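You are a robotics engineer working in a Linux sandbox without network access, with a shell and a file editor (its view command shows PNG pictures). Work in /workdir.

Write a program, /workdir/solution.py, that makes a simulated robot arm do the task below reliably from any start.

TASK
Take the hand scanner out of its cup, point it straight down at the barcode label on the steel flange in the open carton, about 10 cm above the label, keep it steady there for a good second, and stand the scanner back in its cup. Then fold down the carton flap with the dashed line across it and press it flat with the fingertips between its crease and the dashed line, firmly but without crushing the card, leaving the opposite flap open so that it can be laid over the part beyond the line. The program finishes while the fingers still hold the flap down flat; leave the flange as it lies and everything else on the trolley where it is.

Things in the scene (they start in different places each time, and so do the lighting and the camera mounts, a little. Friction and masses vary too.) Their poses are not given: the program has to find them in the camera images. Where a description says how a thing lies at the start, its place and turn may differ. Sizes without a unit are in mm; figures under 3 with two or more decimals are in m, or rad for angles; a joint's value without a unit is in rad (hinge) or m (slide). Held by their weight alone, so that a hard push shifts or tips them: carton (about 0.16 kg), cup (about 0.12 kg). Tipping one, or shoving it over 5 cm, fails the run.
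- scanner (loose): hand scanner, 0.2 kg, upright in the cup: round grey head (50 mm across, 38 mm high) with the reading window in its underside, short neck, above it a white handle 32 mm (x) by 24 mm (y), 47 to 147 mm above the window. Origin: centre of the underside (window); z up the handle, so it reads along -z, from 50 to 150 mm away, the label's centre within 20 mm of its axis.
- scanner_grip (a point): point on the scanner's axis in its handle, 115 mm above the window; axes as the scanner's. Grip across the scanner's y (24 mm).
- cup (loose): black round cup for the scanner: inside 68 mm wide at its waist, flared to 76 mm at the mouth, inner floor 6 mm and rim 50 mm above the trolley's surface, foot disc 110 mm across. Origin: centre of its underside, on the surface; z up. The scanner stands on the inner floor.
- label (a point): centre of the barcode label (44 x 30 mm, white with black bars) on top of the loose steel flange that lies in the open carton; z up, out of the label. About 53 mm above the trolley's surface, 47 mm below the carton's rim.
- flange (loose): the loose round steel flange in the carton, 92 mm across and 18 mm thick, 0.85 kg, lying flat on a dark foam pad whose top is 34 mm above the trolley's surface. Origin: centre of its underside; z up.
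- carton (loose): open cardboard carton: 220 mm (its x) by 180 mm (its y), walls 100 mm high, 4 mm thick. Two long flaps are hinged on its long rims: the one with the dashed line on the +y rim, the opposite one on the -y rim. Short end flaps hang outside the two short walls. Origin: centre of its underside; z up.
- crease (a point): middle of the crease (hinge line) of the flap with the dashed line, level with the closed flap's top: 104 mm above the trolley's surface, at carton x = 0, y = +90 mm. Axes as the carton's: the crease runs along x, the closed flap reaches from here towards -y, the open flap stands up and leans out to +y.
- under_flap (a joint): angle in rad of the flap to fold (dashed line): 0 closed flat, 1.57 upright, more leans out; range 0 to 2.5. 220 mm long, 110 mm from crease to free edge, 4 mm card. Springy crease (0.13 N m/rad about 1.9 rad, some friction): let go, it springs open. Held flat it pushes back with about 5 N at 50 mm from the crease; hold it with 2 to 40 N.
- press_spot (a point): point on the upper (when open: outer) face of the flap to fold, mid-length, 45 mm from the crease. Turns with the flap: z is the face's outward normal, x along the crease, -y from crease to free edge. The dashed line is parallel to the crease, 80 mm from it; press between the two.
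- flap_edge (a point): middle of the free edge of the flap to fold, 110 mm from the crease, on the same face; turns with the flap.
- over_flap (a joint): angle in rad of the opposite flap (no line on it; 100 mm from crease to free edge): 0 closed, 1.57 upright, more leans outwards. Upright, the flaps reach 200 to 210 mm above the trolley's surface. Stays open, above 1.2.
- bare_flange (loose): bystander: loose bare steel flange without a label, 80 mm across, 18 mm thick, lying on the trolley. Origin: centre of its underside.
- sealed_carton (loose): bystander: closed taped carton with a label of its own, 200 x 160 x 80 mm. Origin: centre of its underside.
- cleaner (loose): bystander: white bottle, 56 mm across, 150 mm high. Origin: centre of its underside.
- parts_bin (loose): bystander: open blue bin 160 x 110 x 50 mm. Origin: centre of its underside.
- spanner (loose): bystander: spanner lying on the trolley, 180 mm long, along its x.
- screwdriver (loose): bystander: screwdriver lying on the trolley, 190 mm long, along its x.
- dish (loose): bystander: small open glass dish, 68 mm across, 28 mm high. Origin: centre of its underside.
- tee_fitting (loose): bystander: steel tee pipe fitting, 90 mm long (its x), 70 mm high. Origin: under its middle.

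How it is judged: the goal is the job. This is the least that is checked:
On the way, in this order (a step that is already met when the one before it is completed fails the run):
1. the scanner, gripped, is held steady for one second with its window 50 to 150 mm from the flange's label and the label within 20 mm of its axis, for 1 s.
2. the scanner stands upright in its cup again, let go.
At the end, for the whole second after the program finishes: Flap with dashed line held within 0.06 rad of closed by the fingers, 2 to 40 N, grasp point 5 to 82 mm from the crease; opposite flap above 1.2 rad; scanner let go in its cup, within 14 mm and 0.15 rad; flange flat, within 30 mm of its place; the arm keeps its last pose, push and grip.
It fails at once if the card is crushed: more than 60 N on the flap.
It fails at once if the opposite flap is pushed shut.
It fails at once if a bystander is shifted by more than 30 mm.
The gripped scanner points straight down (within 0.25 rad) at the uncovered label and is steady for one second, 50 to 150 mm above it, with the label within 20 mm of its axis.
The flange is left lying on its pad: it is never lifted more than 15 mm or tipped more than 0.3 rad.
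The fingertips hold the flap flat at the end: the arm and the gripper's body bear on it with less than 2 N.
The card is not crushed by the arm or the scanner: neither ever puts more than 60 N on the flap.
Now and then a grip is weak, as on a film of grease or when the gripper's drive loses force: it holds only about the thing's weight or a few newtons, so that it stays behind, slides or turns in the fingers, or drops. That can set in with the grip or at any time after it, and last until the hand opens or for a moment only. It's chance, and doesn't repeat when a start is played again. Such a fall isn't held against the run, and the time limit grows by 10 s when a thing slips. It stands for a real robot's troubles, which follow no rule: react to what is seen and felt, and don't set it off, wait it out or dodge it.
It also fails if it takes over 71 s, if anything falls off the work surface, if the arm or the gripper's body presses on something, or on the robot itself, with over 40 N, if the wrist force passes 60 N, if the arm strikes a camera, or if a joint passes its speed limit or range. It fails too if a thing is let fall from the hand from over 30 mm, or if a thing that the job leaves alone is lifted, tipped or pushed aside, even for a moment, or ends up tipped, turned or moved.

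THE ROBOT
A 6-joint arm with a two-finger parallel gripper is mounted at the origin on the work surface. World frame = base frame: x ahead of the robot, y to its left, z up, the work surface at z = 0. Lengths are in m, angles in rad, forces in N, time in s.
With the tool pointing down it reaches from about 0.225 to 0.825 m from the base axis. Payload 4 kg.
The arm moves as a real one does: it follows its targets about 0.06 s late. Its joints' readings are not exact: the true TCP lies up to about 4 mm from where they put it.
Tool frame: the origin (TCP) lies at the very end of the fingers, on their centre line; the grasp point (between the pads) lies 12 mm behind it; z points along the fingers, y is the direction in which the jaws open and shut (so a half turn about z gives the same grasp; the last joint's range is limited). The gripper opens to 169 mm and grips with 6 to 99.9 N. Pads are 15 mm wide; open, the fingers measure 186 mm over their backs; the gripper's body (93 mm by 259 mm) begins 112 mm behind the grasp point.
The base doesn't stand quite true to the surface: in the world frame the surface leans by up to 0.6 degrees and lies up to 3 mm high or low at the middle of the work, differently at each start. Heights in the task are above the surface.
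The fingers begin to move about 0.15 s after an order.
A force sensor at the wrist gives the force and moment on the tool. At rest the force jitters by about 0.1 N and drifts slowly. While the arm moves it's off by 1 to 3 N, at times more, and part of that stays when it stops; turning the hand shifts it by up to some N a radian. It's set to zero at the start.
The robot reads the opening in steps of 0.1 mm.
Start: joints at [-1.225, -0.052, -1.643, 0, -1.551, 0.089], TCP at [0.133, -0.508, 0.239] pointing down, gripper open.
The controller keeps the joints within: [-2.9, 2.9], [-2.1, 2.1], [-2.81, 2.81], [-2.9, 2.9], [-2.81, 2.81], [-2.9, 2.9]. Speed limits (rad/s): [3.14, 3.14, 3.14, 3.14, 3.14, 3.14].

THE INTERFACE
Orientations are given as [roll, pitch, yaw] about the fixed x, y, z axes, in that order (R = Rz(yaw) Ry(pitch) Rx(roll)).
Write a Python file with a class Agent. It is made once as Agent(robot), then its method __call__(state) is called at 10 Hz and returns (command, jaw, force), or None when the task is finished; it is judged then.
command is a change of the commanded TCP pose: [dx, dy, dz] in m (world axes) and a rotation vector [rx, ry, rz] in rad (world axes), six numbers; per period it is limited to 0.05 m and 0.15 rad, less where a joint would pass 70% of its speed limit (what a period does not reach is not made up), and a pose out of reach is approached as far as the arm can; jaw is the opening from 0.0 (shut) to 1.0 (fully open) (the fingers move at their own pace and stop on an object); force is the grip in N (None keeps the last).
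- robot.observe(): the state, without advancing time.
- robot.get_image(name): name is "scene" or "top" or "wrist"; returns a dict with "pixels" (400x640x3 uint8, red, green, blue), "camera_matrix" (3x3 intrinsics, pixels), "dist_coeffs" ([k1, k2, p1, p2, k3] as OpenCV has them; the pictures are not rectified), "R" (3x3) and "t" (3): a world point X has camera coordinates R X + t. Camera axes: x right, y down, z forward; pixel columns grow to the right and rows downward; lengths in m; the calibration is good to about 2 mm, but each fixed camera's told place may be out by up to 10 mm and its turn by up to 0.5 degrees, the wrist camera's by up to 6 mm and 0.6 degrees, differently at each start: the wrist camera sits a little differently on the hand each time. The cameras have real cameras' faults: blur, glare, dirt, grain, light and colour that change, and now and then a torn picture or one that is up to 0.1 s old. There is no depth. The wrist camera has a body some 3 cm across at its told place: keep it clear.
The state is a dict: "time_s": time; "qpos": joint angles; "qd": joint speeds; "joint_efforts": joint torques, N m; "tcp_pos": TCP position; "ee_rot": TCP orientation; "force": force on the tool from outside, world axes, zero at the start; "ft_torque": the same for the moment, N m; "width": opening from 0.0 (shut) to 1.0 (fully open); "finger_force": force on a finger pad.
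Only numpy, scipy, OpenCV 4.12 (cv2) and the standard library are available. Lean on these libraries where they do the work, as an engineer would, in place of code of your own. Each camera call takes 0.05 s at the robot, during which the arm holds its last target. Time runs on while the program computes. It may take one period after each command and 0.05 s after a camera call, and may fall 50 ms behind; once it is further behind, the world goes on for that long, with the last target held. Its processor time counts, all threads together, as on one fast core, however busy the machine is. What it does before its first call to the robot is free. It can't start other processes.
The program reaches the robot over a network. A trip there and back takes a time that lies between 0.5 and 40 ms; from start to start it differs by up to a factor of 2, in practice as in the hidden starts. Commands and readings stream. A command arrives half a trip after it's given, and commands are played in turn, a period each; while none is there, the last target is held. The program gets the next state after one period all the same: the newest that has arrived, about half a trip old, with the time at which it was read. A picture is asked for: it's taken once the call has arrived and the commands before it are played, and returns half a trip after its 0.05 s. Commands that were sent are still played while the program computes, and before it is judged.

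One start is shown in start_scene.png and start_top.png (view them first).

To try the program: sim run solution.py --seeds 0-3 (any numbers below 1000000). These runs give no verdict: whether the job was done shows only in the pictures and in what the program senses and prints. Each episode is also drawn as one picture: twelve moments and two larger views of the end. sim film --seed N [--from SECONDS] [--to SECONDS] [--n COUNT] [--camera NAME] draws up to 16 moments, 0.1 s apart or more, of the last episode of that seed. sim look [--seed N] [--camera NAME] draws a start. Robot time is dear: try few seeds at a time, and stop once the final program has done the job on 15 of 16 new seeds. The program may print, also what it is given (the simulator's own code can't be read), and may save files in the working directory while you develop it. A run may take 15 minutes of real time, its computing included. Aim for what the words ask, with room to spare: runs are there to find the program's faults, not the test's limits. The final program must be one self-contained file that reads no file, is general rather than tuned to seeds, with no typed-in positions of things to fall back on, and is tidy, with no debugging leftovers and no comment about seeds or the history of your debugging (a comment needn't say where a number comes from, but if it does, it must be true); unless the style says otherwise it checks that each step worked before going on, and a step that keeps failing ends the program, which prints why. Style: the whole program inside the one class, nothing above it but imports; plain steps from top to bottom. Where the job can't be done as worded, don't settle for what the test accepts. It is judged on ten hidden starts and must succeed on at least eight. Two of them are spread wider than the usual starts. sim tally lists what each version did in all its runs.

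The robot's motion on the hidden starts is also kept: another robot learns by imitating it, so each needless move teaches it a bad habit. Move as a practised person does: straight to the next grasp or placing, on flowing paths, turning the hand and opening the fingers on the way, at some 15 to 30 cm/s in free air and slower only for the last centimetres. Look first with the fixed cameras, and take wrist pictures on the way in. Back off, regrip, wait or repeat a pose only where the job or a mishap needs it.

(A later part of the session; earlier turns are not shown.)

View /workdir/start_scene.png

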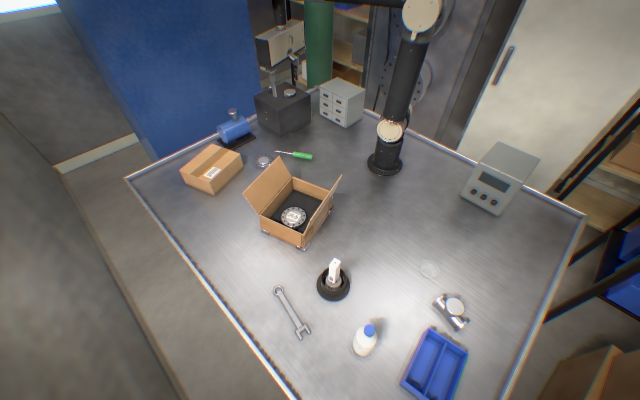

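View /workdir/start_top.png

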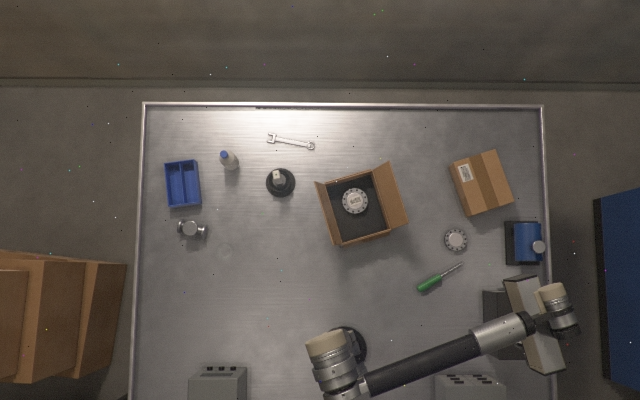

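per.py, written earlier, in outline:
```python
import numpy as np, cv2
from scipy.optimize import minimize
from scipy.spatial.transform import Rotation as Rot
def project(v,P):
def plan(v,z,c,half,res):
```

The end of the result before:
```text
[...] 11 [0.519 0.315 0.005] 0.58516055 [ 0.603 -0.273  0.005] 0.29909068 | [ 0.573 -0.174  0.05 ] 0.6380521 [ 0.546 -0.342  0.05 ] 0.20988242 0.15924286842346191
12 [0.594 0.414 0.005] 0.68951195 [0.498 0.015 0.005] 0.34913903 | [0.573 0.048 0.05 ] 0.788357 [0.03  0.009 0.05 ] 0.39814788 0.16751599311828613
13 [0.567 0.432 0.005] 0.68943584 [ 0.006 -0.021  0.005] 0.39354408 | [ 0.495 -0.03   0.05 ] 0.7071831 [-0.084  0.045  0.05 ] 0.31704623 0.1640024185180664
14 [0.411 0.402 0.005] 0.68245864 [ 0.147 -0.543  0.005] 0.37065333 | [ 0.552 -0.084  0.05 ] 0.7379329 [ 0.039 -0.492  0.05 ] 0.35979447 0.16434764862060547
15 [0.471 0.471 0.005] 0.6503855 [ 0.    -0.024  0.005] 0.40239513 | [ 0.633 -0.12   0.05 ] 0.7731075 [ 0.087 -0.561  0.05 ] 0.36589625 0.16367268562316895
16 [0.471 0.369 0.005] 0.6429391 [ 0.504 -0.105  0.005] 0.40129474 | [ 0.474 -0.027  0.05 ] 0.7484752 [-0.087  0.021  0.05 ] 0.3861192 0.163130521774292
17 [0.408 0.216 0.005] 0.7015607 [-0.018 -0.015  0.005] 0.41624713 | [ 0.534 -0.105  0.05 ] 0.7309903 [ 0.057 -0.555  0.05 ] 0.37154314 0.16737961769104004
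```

```bash
cd /workdir; mkdir -p e; cat > look.py <<'E'
import numpy as np, cv2, pickle, os
from scipy.spatial.transform import Rotation as Rot
E
sed -n '/^def project/,/^if __name__/p' per.py | head -n -1 >> look.py; cat >> look.py <<'E'
class Agent:
    def __init__(s, robot):
        s.r=robot; s.g=s.run(); s.log=[]; s.pics=[]; s.jaw=0.38
    def __call__(s, st):
        s.st=st; s.log.append((st,getattr(s,'p',None)))
        return next(s.g,None)
    def pic(s,tag,n='wrist'):
        v=s.r.get_image(n); v['st']=s.r.observe(); v['st0']=s.st; v['tag']=tag; s.pics.append(v); return v
    def move(s,p,yaw,T,snap=()):
        p0,R0=s.p.copy(),s.R
        R1=Rot.from_euler('xyz',[np.pi,0,yaw]); w=(R1*R0.inv()).as_rotvec()
        n=int(T*10); u0=0
        for k in range(1,n+1):
            u=k/n; u=u*u*(3-2*u)
            d=(np.array(p)-p0)*(u-u0); s.p=s.p+d
            yield np.r_[d,w*(u-u0)],s.jaw,40
            u0=u
            if k in snap: s.pic('mov')
        s.R=R1
    def wait(s,n):
        for k in range(n): yield np.zeros(6),s.jaw,40
    def run(s):
        s.p=s.st['tcp_pos'].copy(); s.R=Rot.from_euler('xyz',s.st['ee_rot'])
        top=s.pic('top','top'); s.pic('scene','scene')
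        cup=disc(top,0.005,0.055,1)[0]; fl=disc(top,0.05,0.046,-1)[0]
        yield from s.move([fl[0]-0.04,fl[1],0.32],0,2.5,(20,22))
        yield from s.wait(3); s.pic('fl')
        yield from s.move([cup[0]-0.01,cup[1],0.25],0.3,2,(5,14,16,18))
        yield from s.wait(3); s.pic('hi')
        yield from s.move([cup[0],cup[1],0.19],0.3,0.7)
        yield from s.wait(3); s.pic('lo')
        pickle.dump((s.pics,s.log),open('e/%d.pk'%os.getpid(),'wb')); print(os.getpid(),s.p-s.st['tcp_pos'],[round(v['st']['time_s'],2) for v in s.pics])
E
sim run look.py --seeds 0-3; ls pics e
```

```text
seed 0: ran (8.39 s, 0.25 s of it while the program computed)
  peaks (forces smoothed over 0.04 s; joint_speed as a share of its limit): {'wrist_N': 7.0, 'joint_speed': 0.28}
  printed:
    5676 [6.46958576e-04 8.31852495e-04 8.82067069e-05] [0.12, 0.18, 2.44, 2.71, 3.38, 3.95, 4.92, 5.18, 5.45, 6.02, 7.08]
seed 1: ran (8.27 s, 0.15 s of it while the program computed)
  peaks (forces smoothed over 0.04 s; joint_speed as a share of its limit): {'wrist_N': 6.2, 'joint_speed': 0.27}
  printed:
    5677 [ 0.00119264  0.0009515  -0.00119672] [0.06, 0.12, 2.34, 2.6, 3.27, 3.83, 4.8, 5.07, 5.33, 5.9, 6.97]
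seed 2: ran (8.38 s, 0.25 s of it while the program computed)
  peaks (forces smoothed over 0.04 s; joint_speed as a share of its limit): {'wrist_N': 8.97, 'joint_speed': 0.27}
  printed:
    5674 [1.25501365e-03 1.00259204e-03 7.06994512e-05] [0.12, 0.18, 2.44, 2.71, 3.38, 3.94, 4.91, 5.17, 5.44, 6.01, 7.08]
seed 3: ran (8.35 s, 0.25 s of it while the program computed)
  peaks (forces smoothed over 0.04 s; joint_speed as a share of its limit): {'wrist_N': 6.01, 'joint_speed': 0.22}
  printed:
    5673 [0.00181848 0.00097163 0.00012435] [0.06, 0.12, 2.38, 2.64, 3.3, 3.87, 4.83, 5.09, 5.36, 5.92, 6.98]
seed 0 drawn, picture: /workdir/pics/film_22_0.png
seed 1 drawn, picture: /workdir/pics/film_22_1.png
seed 2 drawn, picture: /workdir/pics/film_22_2.png
seed 3 drawn, picture: /workdir/pics/film_22_3.png
4 run
e:
5673.pk
5674.pk
5676.pk
5677.pk

pics:
film_22_0.png
film_22_1.png
film_22_2.png
film_22_3.png
look_1.png
m_scene0.png
m_scene1.png
m_top0.png
m_top1.png
```

```bash
cd /workdir; mv e/5676.pk e/l0.pk; mv e/5677.pk e/l1.pk; mv e/5674.pk e/l2.pk; mv e/5673.pk e/l3.pk
cat > v.py <<'E'
import pickle,cv2,numpy as np
from scipy.spatial.transform import Rotation as Rot
np.set_printoptions(precision=4,suppress=True,linewidth=150)
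rows=[]
for i in range(4):
    pics,log=pickle.load(open(f'e/l{i}.pk','rb'))
    rows.append(np.hstack([v['pixels'][:,:,::-1] for v in pics if v['tag'] in('fl','hi','lo')]))
    if i<2:
      for v in pics[2:]:
        c=-v['R'].T@v['t']; R=Rot.from_euler('xyz',v['st']['ee_rot']).as_matrix()
        print(v['tag'],v['st0']['time_s'],v['st']['time_s'],R.T@(c-v['st']['tcp_pos']),c,v['st']['tcp_pos'],v['st0']['tcp_pos'])
cv2.imwrite('pics/a.png',np.vstack(rows))
print(v.keys(),v['R']@R)
for st,p in log[::2]: print(round(st['time_s'],2),st['tcp_pos'],p,st['force'],round(st['width'],3))
E
python3 v.py
```

View /workdir/pics/a.png

View /workdir/pics/film_22_0.png

```text
mov 2.375 2.4417 [ 0.0638  0.0192 -0.2228] [ 0.5288 -0.1161  0.5339] [ 0.4691 -0.0887  0.3109] [ 0.4592 -0.1005  0.309 ]
mov 2.6417 2.7083 [ 0.0646  0.0156 -0.2232] [ 0.5572 -0.0777  0.5401] [ 0.4943 -0.0595  0.3166] [ 0.4865 -0.068   0.3153]
fl 3.3083 3.3833 [ 0.0697  0.008  -0.2243] [ 0.5799 -0.0469  0.5444] [ 0.51   -0.0398  0.3202] [ 0.5105 -0.0398  0.3202]
mov 3.8833 3.95 [ 0.0703  0.0199 -0.2258] [0.5746 0.0083 0.5361] [0.5037 0.0244 0.3102] [0.5055 0.0096 0.3124]
mov 4.85 4.9167 [ 0.068   0.0215 -0.2265] [0.5429 0.2866 0.4917] [0.4725 0.2917 0.265 ] [0.4741 0.2736 0.2681]
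mov 5.1167 5.1833 [ 0.0677  0.0189 -0.226 ] [0.5369 0.3396 0.4837] [0.4675 0.3397 0.2575] [0.4687 0.3244 0.2601]
mov 5.3833 5.45 [ 0.0683  0.0152 -0.2254] [0.5331 0.3787 0.478 ] [0.4643 0.3734 0.2523] [0.4653 0.3631 0.254 ]
hi 5.95 6.0167 [ 0.0696  0.0081 -0.2242] [0.5308 0.4003 0.4746] [0.4628 0.387  0.2502] [0.4628 0.387  0.2502]
lo 7.0167 7.0833 [ 0.0696  0.0081 -0.2242] [0.5414 0.3994 0.4143] [0.4733 0.3862 0.1899] [0.4734 0.3862 0.1899]
mov 2.275 2.3417 [ 0.0622  0.0194 -0.2227] [ 0.5834 -0.118   0.535 ] [ 0.5256 -0.0907  0.312 ] [ 0.5132 -0.1024  0.3102]
mov 2.5417 2.6 [ 0.0644  0.0148 -0.2232] [ 0.6162 -0.0798  0.5414] [ 0.5539 -0.0624  0.3178] [ 0.5455 -0.0704  0.3166]
fl 3.2 3.2667 [ 0.0696  0.008  -0.2242] [ 0.642  -0.0494  0.5458] [ 0.5726 -0.0423  0.3215] [ 0.5726 -0.0423  0.3215]
mov 3.7667 3.8333 [ 0.0693  0.0178 -0.2259] [ 0.6433 -0.0056  0.537 ] [0.574  0.0084 0.3108] [ 0.5743 -0.0038  0.3131]
mov 4.7333 4.8 [ 0.0671  0.0185 -0.2264] [0.6404 0.2175 0.4931] [0.5718 0.2198 0.2664] [0.5714 0.2056 0.2695]
mov 5.0 5.0667 [ 0.0637  0.0327 -0.2292] [0.642  0.2434 0.4885] [0.5731 0.258  0.259 ] [0.5729 0.2449 0.2617]
mov 5.2667 5.3333 [ 0.0681  0.0145 -0.2254] [0.6416 0.2899 0.4792] [0.5733 0.2839 0.2535] [0.5736 0.275  0.2552]
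hi 5.8333 5.9 [ 0.0696  0.0079 -0.2242] [0.641  0.3076 0.4759] [0.573  0.294  0.2515] [0.573  0.2941 0.2515]
lo 6.9 6.9667 [ 0.0696  0.0081 -0.2242] [0.6517 0.3064 0.4156] [0.5838 0.293  0.1912] [0.5838 0.293  0.1912]
dict_keys(['pixels', 'camera_matrix', 'dist_coeffs', 'R', 't', 'st', 'st0', 'tag']) [[ 0.0005  1.     -0.0001]
 [-0.9787  0.0004 -0.2053]
 [-0.2053  0.0002  0.9787]]
0.0 [ 0.1354 -0.5072  0.2383] None [0. 0. 0.] 1.0
0.51 [ 0.1365 -0.507   0.2407] [ 0.1415 -0.5008  0.2398] [-3.3776 -2.4259  0.3089] 0.983
0.71 [ 0.1495 -0.4923  0.2435] [ 0.1584 -0.4831  0.2439] [-0.4423 -0.1791 -0.6082] 0.715
0.91 [ 0.1724 -0.4677  0.2485] [ 0.184  -0.4562  0.2502] [ 0.1173  0.8174 -0.717 ] 0.423
1.11 [ 0.2027 -0.4361  0.256 ] [ 0.2163 -0.4223  0.258 ] [ 0.6723 -0.3684 -0.8902] 0.381
1.31 [ 0.2382 -0.3987  0.2647] [ 0.2532 -0.3836  0.2671] [-0.0965 -0.5385 -0.0253] 0.38
1.51 [ 0.2769 -0.3577  0.2742] [ 0.2927 -0.3421  0.2767] [-0.7653 -0.8284 -0.9311] 0.38
1.71 [ 0.3165 -0.3138  0.2815] [ 0.3327 -0.3001  0.2865] [2.3057 1.8126 0.5351] 0.38
1.91 [ 0.3553 -0.2726  0.292 ] [ 0.3711 -0.2598  0.2959] [ 0.1131 -0.8692 -0.7617] 0.38
2.11 [ 0.3914 -0.2344  0.3011] [ 0.406  -0.2232  0.3044] [-1.0981  0.531   0.4429] 0.38
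2.31 [ 0.4227 -0.2013  0.3088] [ 0.4352 -0.1925  0.3115] [ 0.9806 -0.188  -0.3842] 0.38
2.58 [ 0.4468 -0.1773  0.3152] [ 0.4567 -0.17    0.3168] [-0.439  -0.1838 -0.4219] 0.38
2.84 [ 0.4631 -0.1618  0.3189] [ 0.4684 -0.1576  0.3196] [ 0.2961 -0.0551  0.1707] 0.38
3.04 [ 0.4684 -0.1563  0.3201] [ 0.47  -0.156  0.32 ] [ 0.0579 -0.1486 -0.3523] 0.38
3.24 [ 0.4682 -0.1562  0.3201] [ 0.47  -0.156  0.32 ] [-0.0661 -0.2604 -0.4085] 0.38
3.5 [ 0.4687 -0.1542  0.3197] [ 0.4742 -0.1472  0.318 ] [-0.6555 -0.7983 -0.1594] 0.38
3.7 [ 0.4783 -0.1348  0.3165] [ 0.4856 -0.1232  0.3127] [ 0.049  -0.3252 -0.0437] 0.38
3.97 [ 0.493  -0.104   0.3087] [ 0.5024 -0.088   0.3049] [-4.4142 -9.8784 -0.1244] 0.38
4.17 [ 0.5118 -0.0609  0.2979] [ 0.5228 -0.0451  0.2954] [ 0.1675 -0.081  -0.4942] 0.38
4.37 [ 0.5336 -0.0168  0.2877] [0.545  0.0015 0.285 ] [-0.1595 -1.1118  0.1537] 0.38
4.57 [0.5567 0.0307 0.2772] [0.5672 0.0481 0.2746] [-0.1994  0.4214  0.2889] 0.38
4.77 [0.5777 0.0766 0.2672] [0.5876 0.091  0.2651] [-0.8882  0.0129 -0.8432] 0.38
5.03 [0.596  0.1132 0.2599] [0.6044 0.1262 0.2573] [ 0.257  -0.631  -1.2036] 0.38
5.29 [0.6103 0.1414 0.2539] [0.6158 0.1502 0.252 ] [ 0.1474 -0.3216 -0.9864] 0.38
5.56 [0.6179 0.1563 0.2506] [0.62  0.159 0.25 ] [ 2.6075  0.2913 -0.3886] 0.38
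5.76 [0.6184 0.1592 0.2502] [0.62  0.159 0.25 ] [ 0.0412 -0.1046 -0.0215] 0.38
6.03 [0.6186 0.158  0.2501] [0.6206 0.159  0.2467] [-0.351  -0.1668  0.0203] 0.38
6.22 [0.6205 0.1587 0.2371] [0.6239 0.159  0.2264] [-1.034  -0.0443  0.1971] 0.38
6.42 [0.6247 0.1593 0.2107] [0.628  0.159  0.2019] [ 0.0987 -0.1512 -0.9225] 0.38
6.62 [0.6276 0.1586 0.192 ] [0.63  0.159 0.19 ] [-0.0459  0.472  -0.9768] 0.38
6.83 [0.6282 0.158  0.1898] [0.63  0.159 0.19 ] [-0.3245  0.0253 -0.4011] 0.38
```

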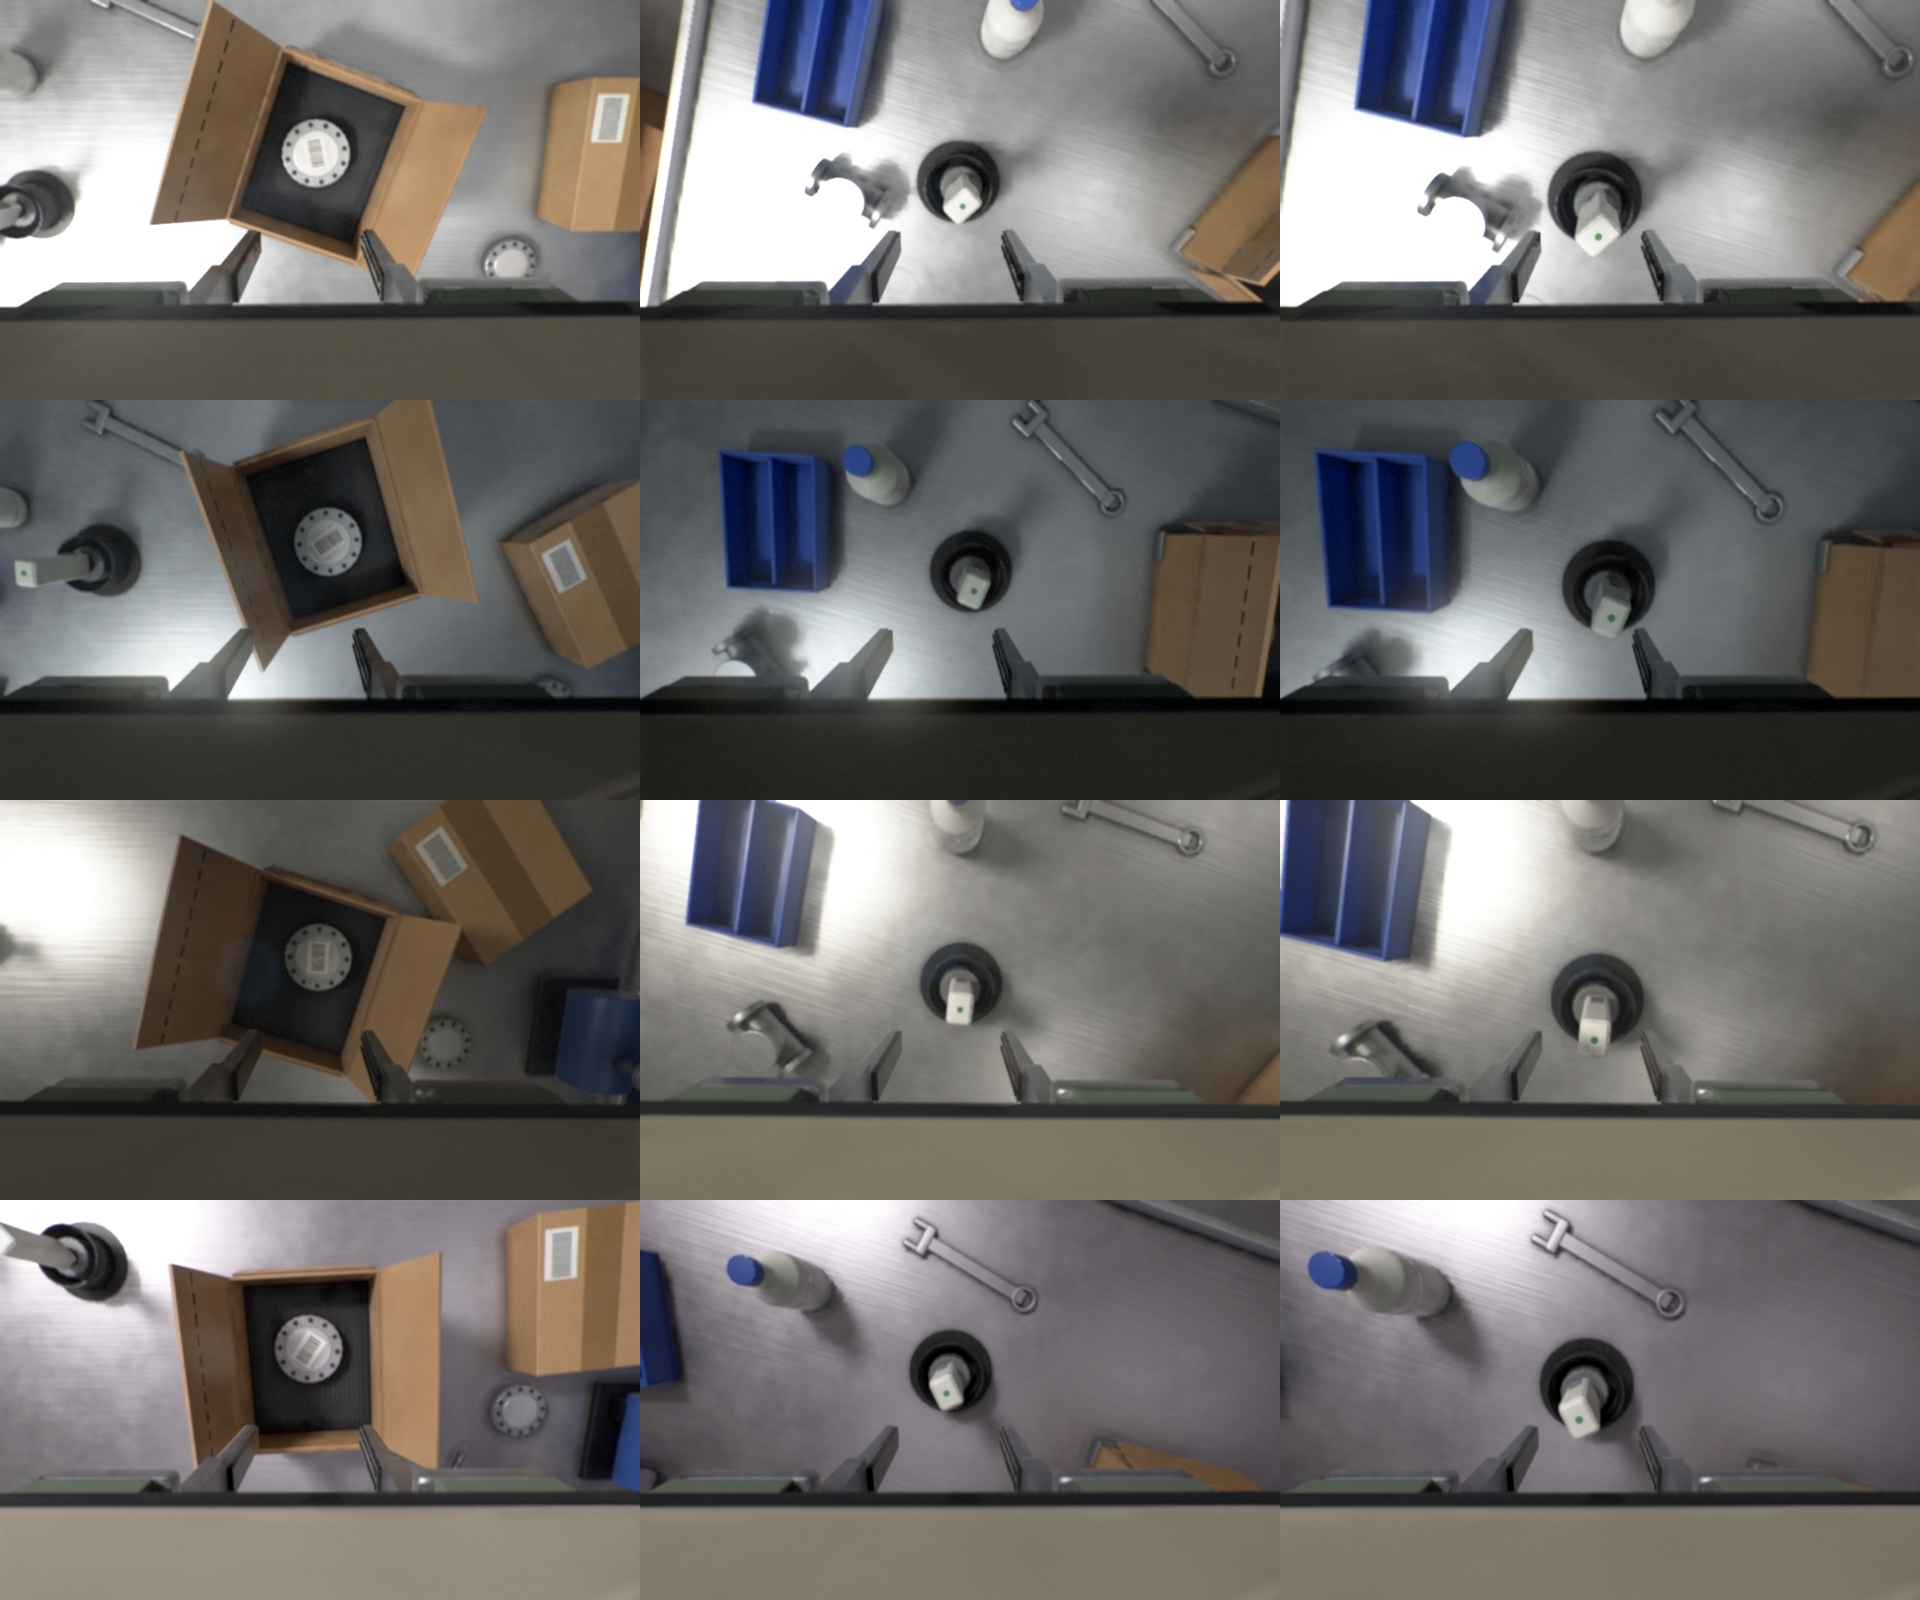

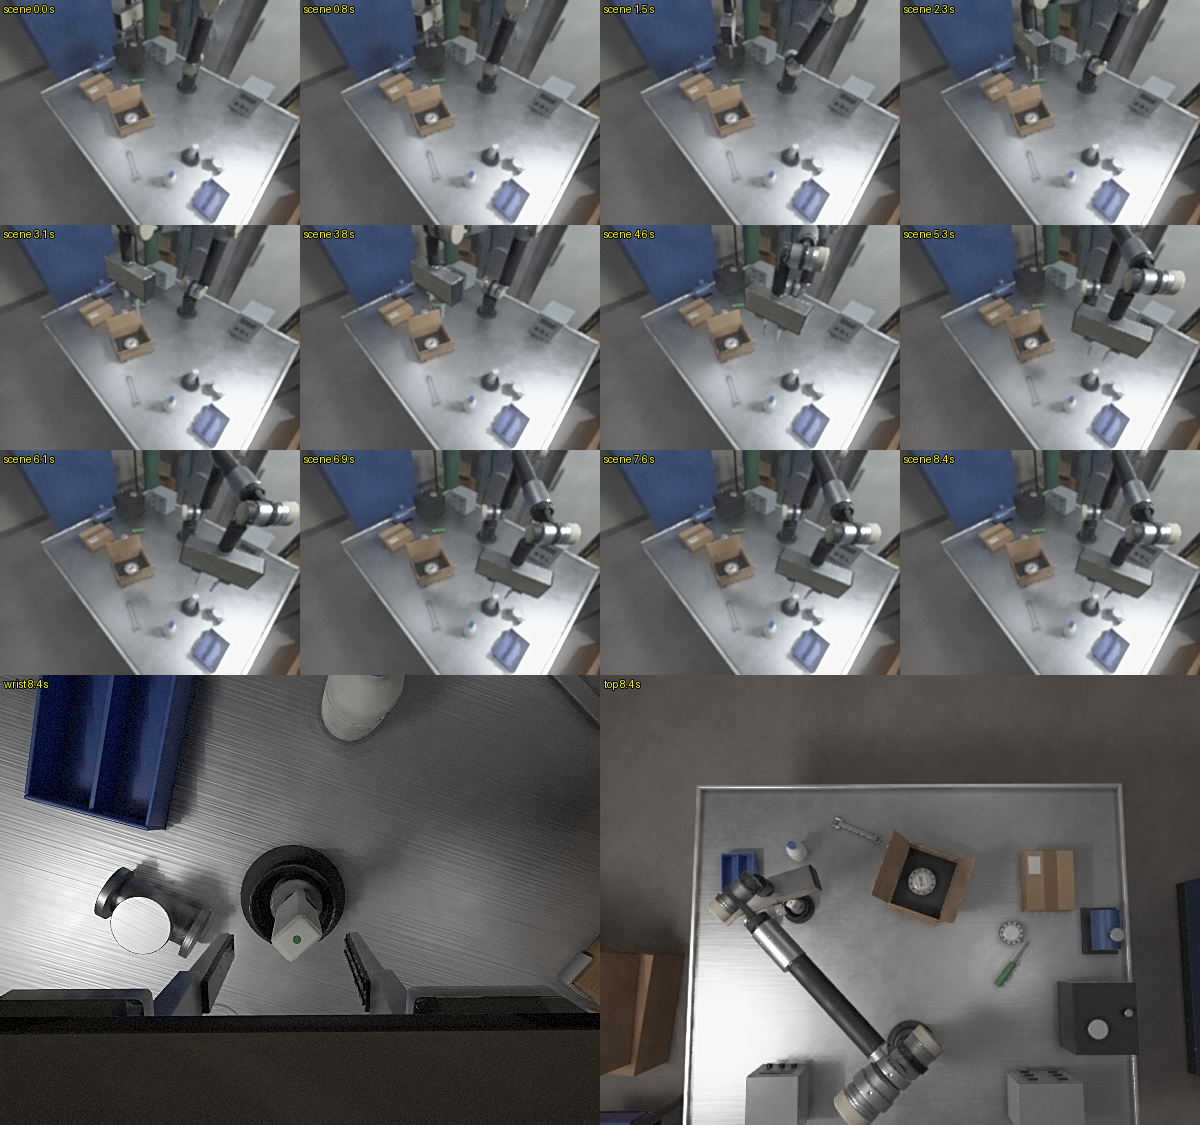

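```bash
cd /workdir; cat > per2.py <<'E'
from per import *
import pickle,time
cv2.setNumThreads(1)
def dot(v,c):
    res=0.0005
    im,P=plan(v,0.153,c,0.04,res)
    L=np.log(im.astype(np.float32)+10)
    g=L[...,1]-0.75*L[...,0]-0.25*L[...,2]
    dog=lambda a:cv2.GaussianBlur(a,(0,0),3)-cv2.GaussianBlur(a,(0,0),8)
    s=np.minimum(dog(g),-dog(L[...,0]))
    i=np.unravel_index(s.argmax(),s.shape)
    s2=s.copy(); s2[np.linalg.norm(P-P[i],axis=2)<0.008]=0
    return P[i],s[i],s2.max()
def yaw(v,c):
    res=0.0005
    im,P=plan(v,0.153,c,0.03,res)
    g=cv2.GaussianBlur(np.log(im.astype(np.float32).mean(2)+10),(0,0),1.2)
    G=np.dstack(np.gradient(g)); G/=np.linalg.norm(G,axis=2,keepdims=True)+0.02
    A=np.radians(np.arange(-90,90))
    s=np.zeros(len(A))
    for k,(d,h) in enumerate([(.016,.009),(.012,.013)]*2):
        n=np.c_[np.cos(A+k*np.pi/2),np.sin(A+k*np.pi/2)][:,None]
        t=n[...,::-1]*[-1,1]
        best=[]
        for e in (-.001,-.0005,0,.0005,.001):
            q=((d+e)*n+np.linspace(-h,h,15)[:,None]*t+0.03)/res
            best.append(np.abs((cv2.remap(G,q[...,::-1].astype(np.float32),None,1)*n).sum(2).mean(1)))
        s+=np.max(best,0)/4
    i=s.argmax(); s2=s.copy(); s2[np.abs((np.arange(180)-i+90)%180-90)<25]=0
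    return A[i],s[i],s2.max()
if __name__=='__main__':
  np.set_printoptions(precision=4,suppress=True,linewidth=170)
  for i in range(4):
    pics,log=pickle.load(open(f'e/l{i}.pk','rb'))
    cup=disc(pics[0],0.005,0.055,1)[0]; fl=disc(pics[0],0.05,0.046,-1)[0]
    print(i,cup,fl)
    for v in pics[2:6]: print('  fl',v['tag'],*disc(v,0.05,0.046,-1,fl,0.09,0.001)[:2])
    for v in pics[4:]:
        t=time.time()
        c,s=disc(v,0.005,0.055,1,cup,0.095,0.001)[:2]
        d=dot(v,c)
        print('  cup',v['tag'],c,round(s,2),d[0]-c,np.array(d[1:]),np.array(yaw(v,d[0])),round(time.time()-t,3))
E
python3 per2.py
```

```text
0 [0.474 0.387 0.005] [ 0.552 -0.039  0.05 ]
  fl mov [ 0.542 -0.04   0.05 ] 0.6710262
  fl mov [ 0.542 -0.041  0.05 ] 0.69101703
  fl fl [ 0.541 -0.042  0.05 ] 0.7325446
  fl mov [ 0.541 -0.042  0.05 ] 0.72776353
  cup fl [0.46  0.387 0.005] 0.39 [0.04  0.027 0.148] [0.0042 0.0041] [-1.5708  0.423   0.342 ] 0.039
  cup mov [0.46  0.386 0.005] 0.4 [-0.0285 -0.015   0.148 ] [0.0048 0.0048] [1.5184 0.2327 0.1893] 0.039
  cup mov [0.46  0.382 0.005] 0.58 [ 0.002  -0.0035  0.148 ] [0.0699 0.0168] [-0.4014  0.4551  0.4212] 0.036
  cup mov [0.46  0.381 0.005] 0.59 [ 0.0025 -0.0035  0.148 ] [0.0929 0.0256] [-0.5411  0.6115  0.5103] 0.039
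  cup mov [0.46  0.381 0.005] 0.62 [ 0.0025 -0.004   0.148 ] [0.1058 0.0313] [-0.5411  0.7776  0.5671] 0.041
  cup hi [0.46  0.38  0.005] 0.62 [ 0.0025 -0.0035  0.148 ] [0.1318 0.035 ] [-0.5236  0.7876  0.4691] 0.037
  cup lo [0.46  0.38  0.005] 0.55 [ 0.0025 -0.004   0.148 ] [0.1786 0.0266] [-0.4887  0.6173  0.4406] 0.036
1 [0.585 0.294 0.005] [ 0.615 -0.042  0.05 ]
  fl mov [ 0.621 -0.059  0.05 ] 0.7205477
  fl mov [ 0.62 -0.06  0.05] 0.723159
  fl fl [ 0.619 -0.061  0.05 ] 0.76012206
  fl mov [ 0.619 -0.061  0.05 ] 0.7569765
  cup fl [0.589 0.275 0.005] 0.45 [0.0005 0.002  0.148 ] [0.0975 0.0054] [-0.1222  0.6621  0.4848] 0.05
  cup mov [0.588 0.275 0.005] 0.45 [0.0015 0.0025 0.148 ] [0.0977 0.0069] [-0.1047  0.6155  0.45  ] 0.045
  cup mov [0.588 0.276 0.005] 0.55 [0.001 0.002 0.148] [0.1112 0.0267] [0.     0.6916 0.5244] 0.053
  cup mov [0.588 0.276 0.005] 0.6 [0.001 0.002 0.148] [0.121  0.0277] [-0.0175  0.7607  0.544 ] 0.058
  cup mov [0.588 0.276 0.005] 0.61 [0.001 0.002 0.148] [0.1344 0.0344] [-0.0873  0.8155  0.6193] 0.043
  cup hi [0.588 0.275 0.005] 0.62 [0.001 0.003 0.148] [0.1481 0.0417] [-0.0873  0.807   0.5861] 0.035
  cup lo [0.588 0.276 0.005] 0.54 [0.0015 0.002  0.148 ] [0.1771 0.0278] [-0.1745  0.6433  0.5316] 0.041
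2 [0.522 0.294 0.005] [ 0.498 -0.249  0.05 ]
  fl mov [ 0.481 -0.254  0.05 ] 0.70504403
  fl mov [ 0.481 -0.254  0.05 ] 0.70176196
  fl fl [ 0.48  -0.255  0.05 ] 0.7336868
  fl mov [ 0.48  -0.254  0.05 ] 0.7142846
  cup fl [0.518 0.247 0.005] 0.11 [-0.0085  0.009   0.148 ] [0.0034 0.0034] [-1.5708  0.2543  0.2272] 0.04
  cup mov [0.507 0.28  0.005] 0.35 [-0.029  -0.0305  0.148 ] [0.0045 0.0045] [0.     0.166  0.1355] 0.04
  cup mov [0.508 0.283 0.005] 0.48 [-0.0005  0.0015  0.148 ] [0.0724 0.0082] [0.1222 0.3274 0.284 ] 0.035
  cup mov [0.507 0.284 0.005] 0.45 [0.     0.0005 0.148 ] [0.0848 0.0194] [0.2269 0.6913 0.4528] 0.043
  cup mov [0.506 0.283 0.005] 0.49 [0.0005 0.0015 0.148 ] [0.1047 0.0203] [0.2094 0.762  0.5225] 0.045
  cup hi [0.507 0.283 0.005] 0.46 [-0.0005  0.0015  0.148 ] [0.1373 0.0231] [0.192  0.7711 0.5124] 0.045
  cup lo [0.507 0.284 0.005] 0.49 [-0.0005  0.001   0.148 ] [0.1735 0.0187] [0.2793 0.5573 0.367 ] 0.043
3 [0.63  0.159 0.005] [ 0.51  -0.156  0.05 ]
  fl mov [ 0.506 -0.148  0.05 ] 0.72372705
  fl mov [ 0.506 -0.148  0.05 ] 0.7241976
  fl fl [ 0.505 -0.149  0.05 ] 0.75693226
  fl mov [ 0.505 -0.149  0.05 ] 0.7377377
  cup fl [0.625 0.165 0.005] 0.5 [ 0.0095 -0.002   0.148 ] [0.0056 0.0049] [0.7854 0.2375 0.1317] 0.041
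  cup mov [0.626 0.167 0.005] 0.51 [0.     0.0005 0.148 ] [0.0781 0.0085] [0.8029 0.3987 0.3935] 0.037
  cup mov [0.627 0.166 0.005] 0.59 [-0.001   0.0005  0.148 ] [0.125  0.0233] [0.6981 0.7783 0.4999] 0.036
  cup mov [0.63  0.173 0.005] 0.57 [-0.001   0.0005  0.148 ] [0.1273 0.0269] [0.733  0.8716 0.5349] 0.036
  cup mov [0.627 0.166 0.005] 0.64 [-0.0015  0.      0.148 ] [0.1327 0.0157] [0.7854 0.8233 0.5484] 0.045
  cup hi [0.626 0.165 0.005] 0.63 [-0.0005  0.0005  0.148 ] [0.1489 0.0265] [0.7505 0.7793 0.5506] 0.045
  cup lo [0.627 0.165 0.005] 0.53 [-0.0015  0.0005  0.148 ] [0.1875 0.0165] [0.7854 0.6375 0.4782] 0.045
```

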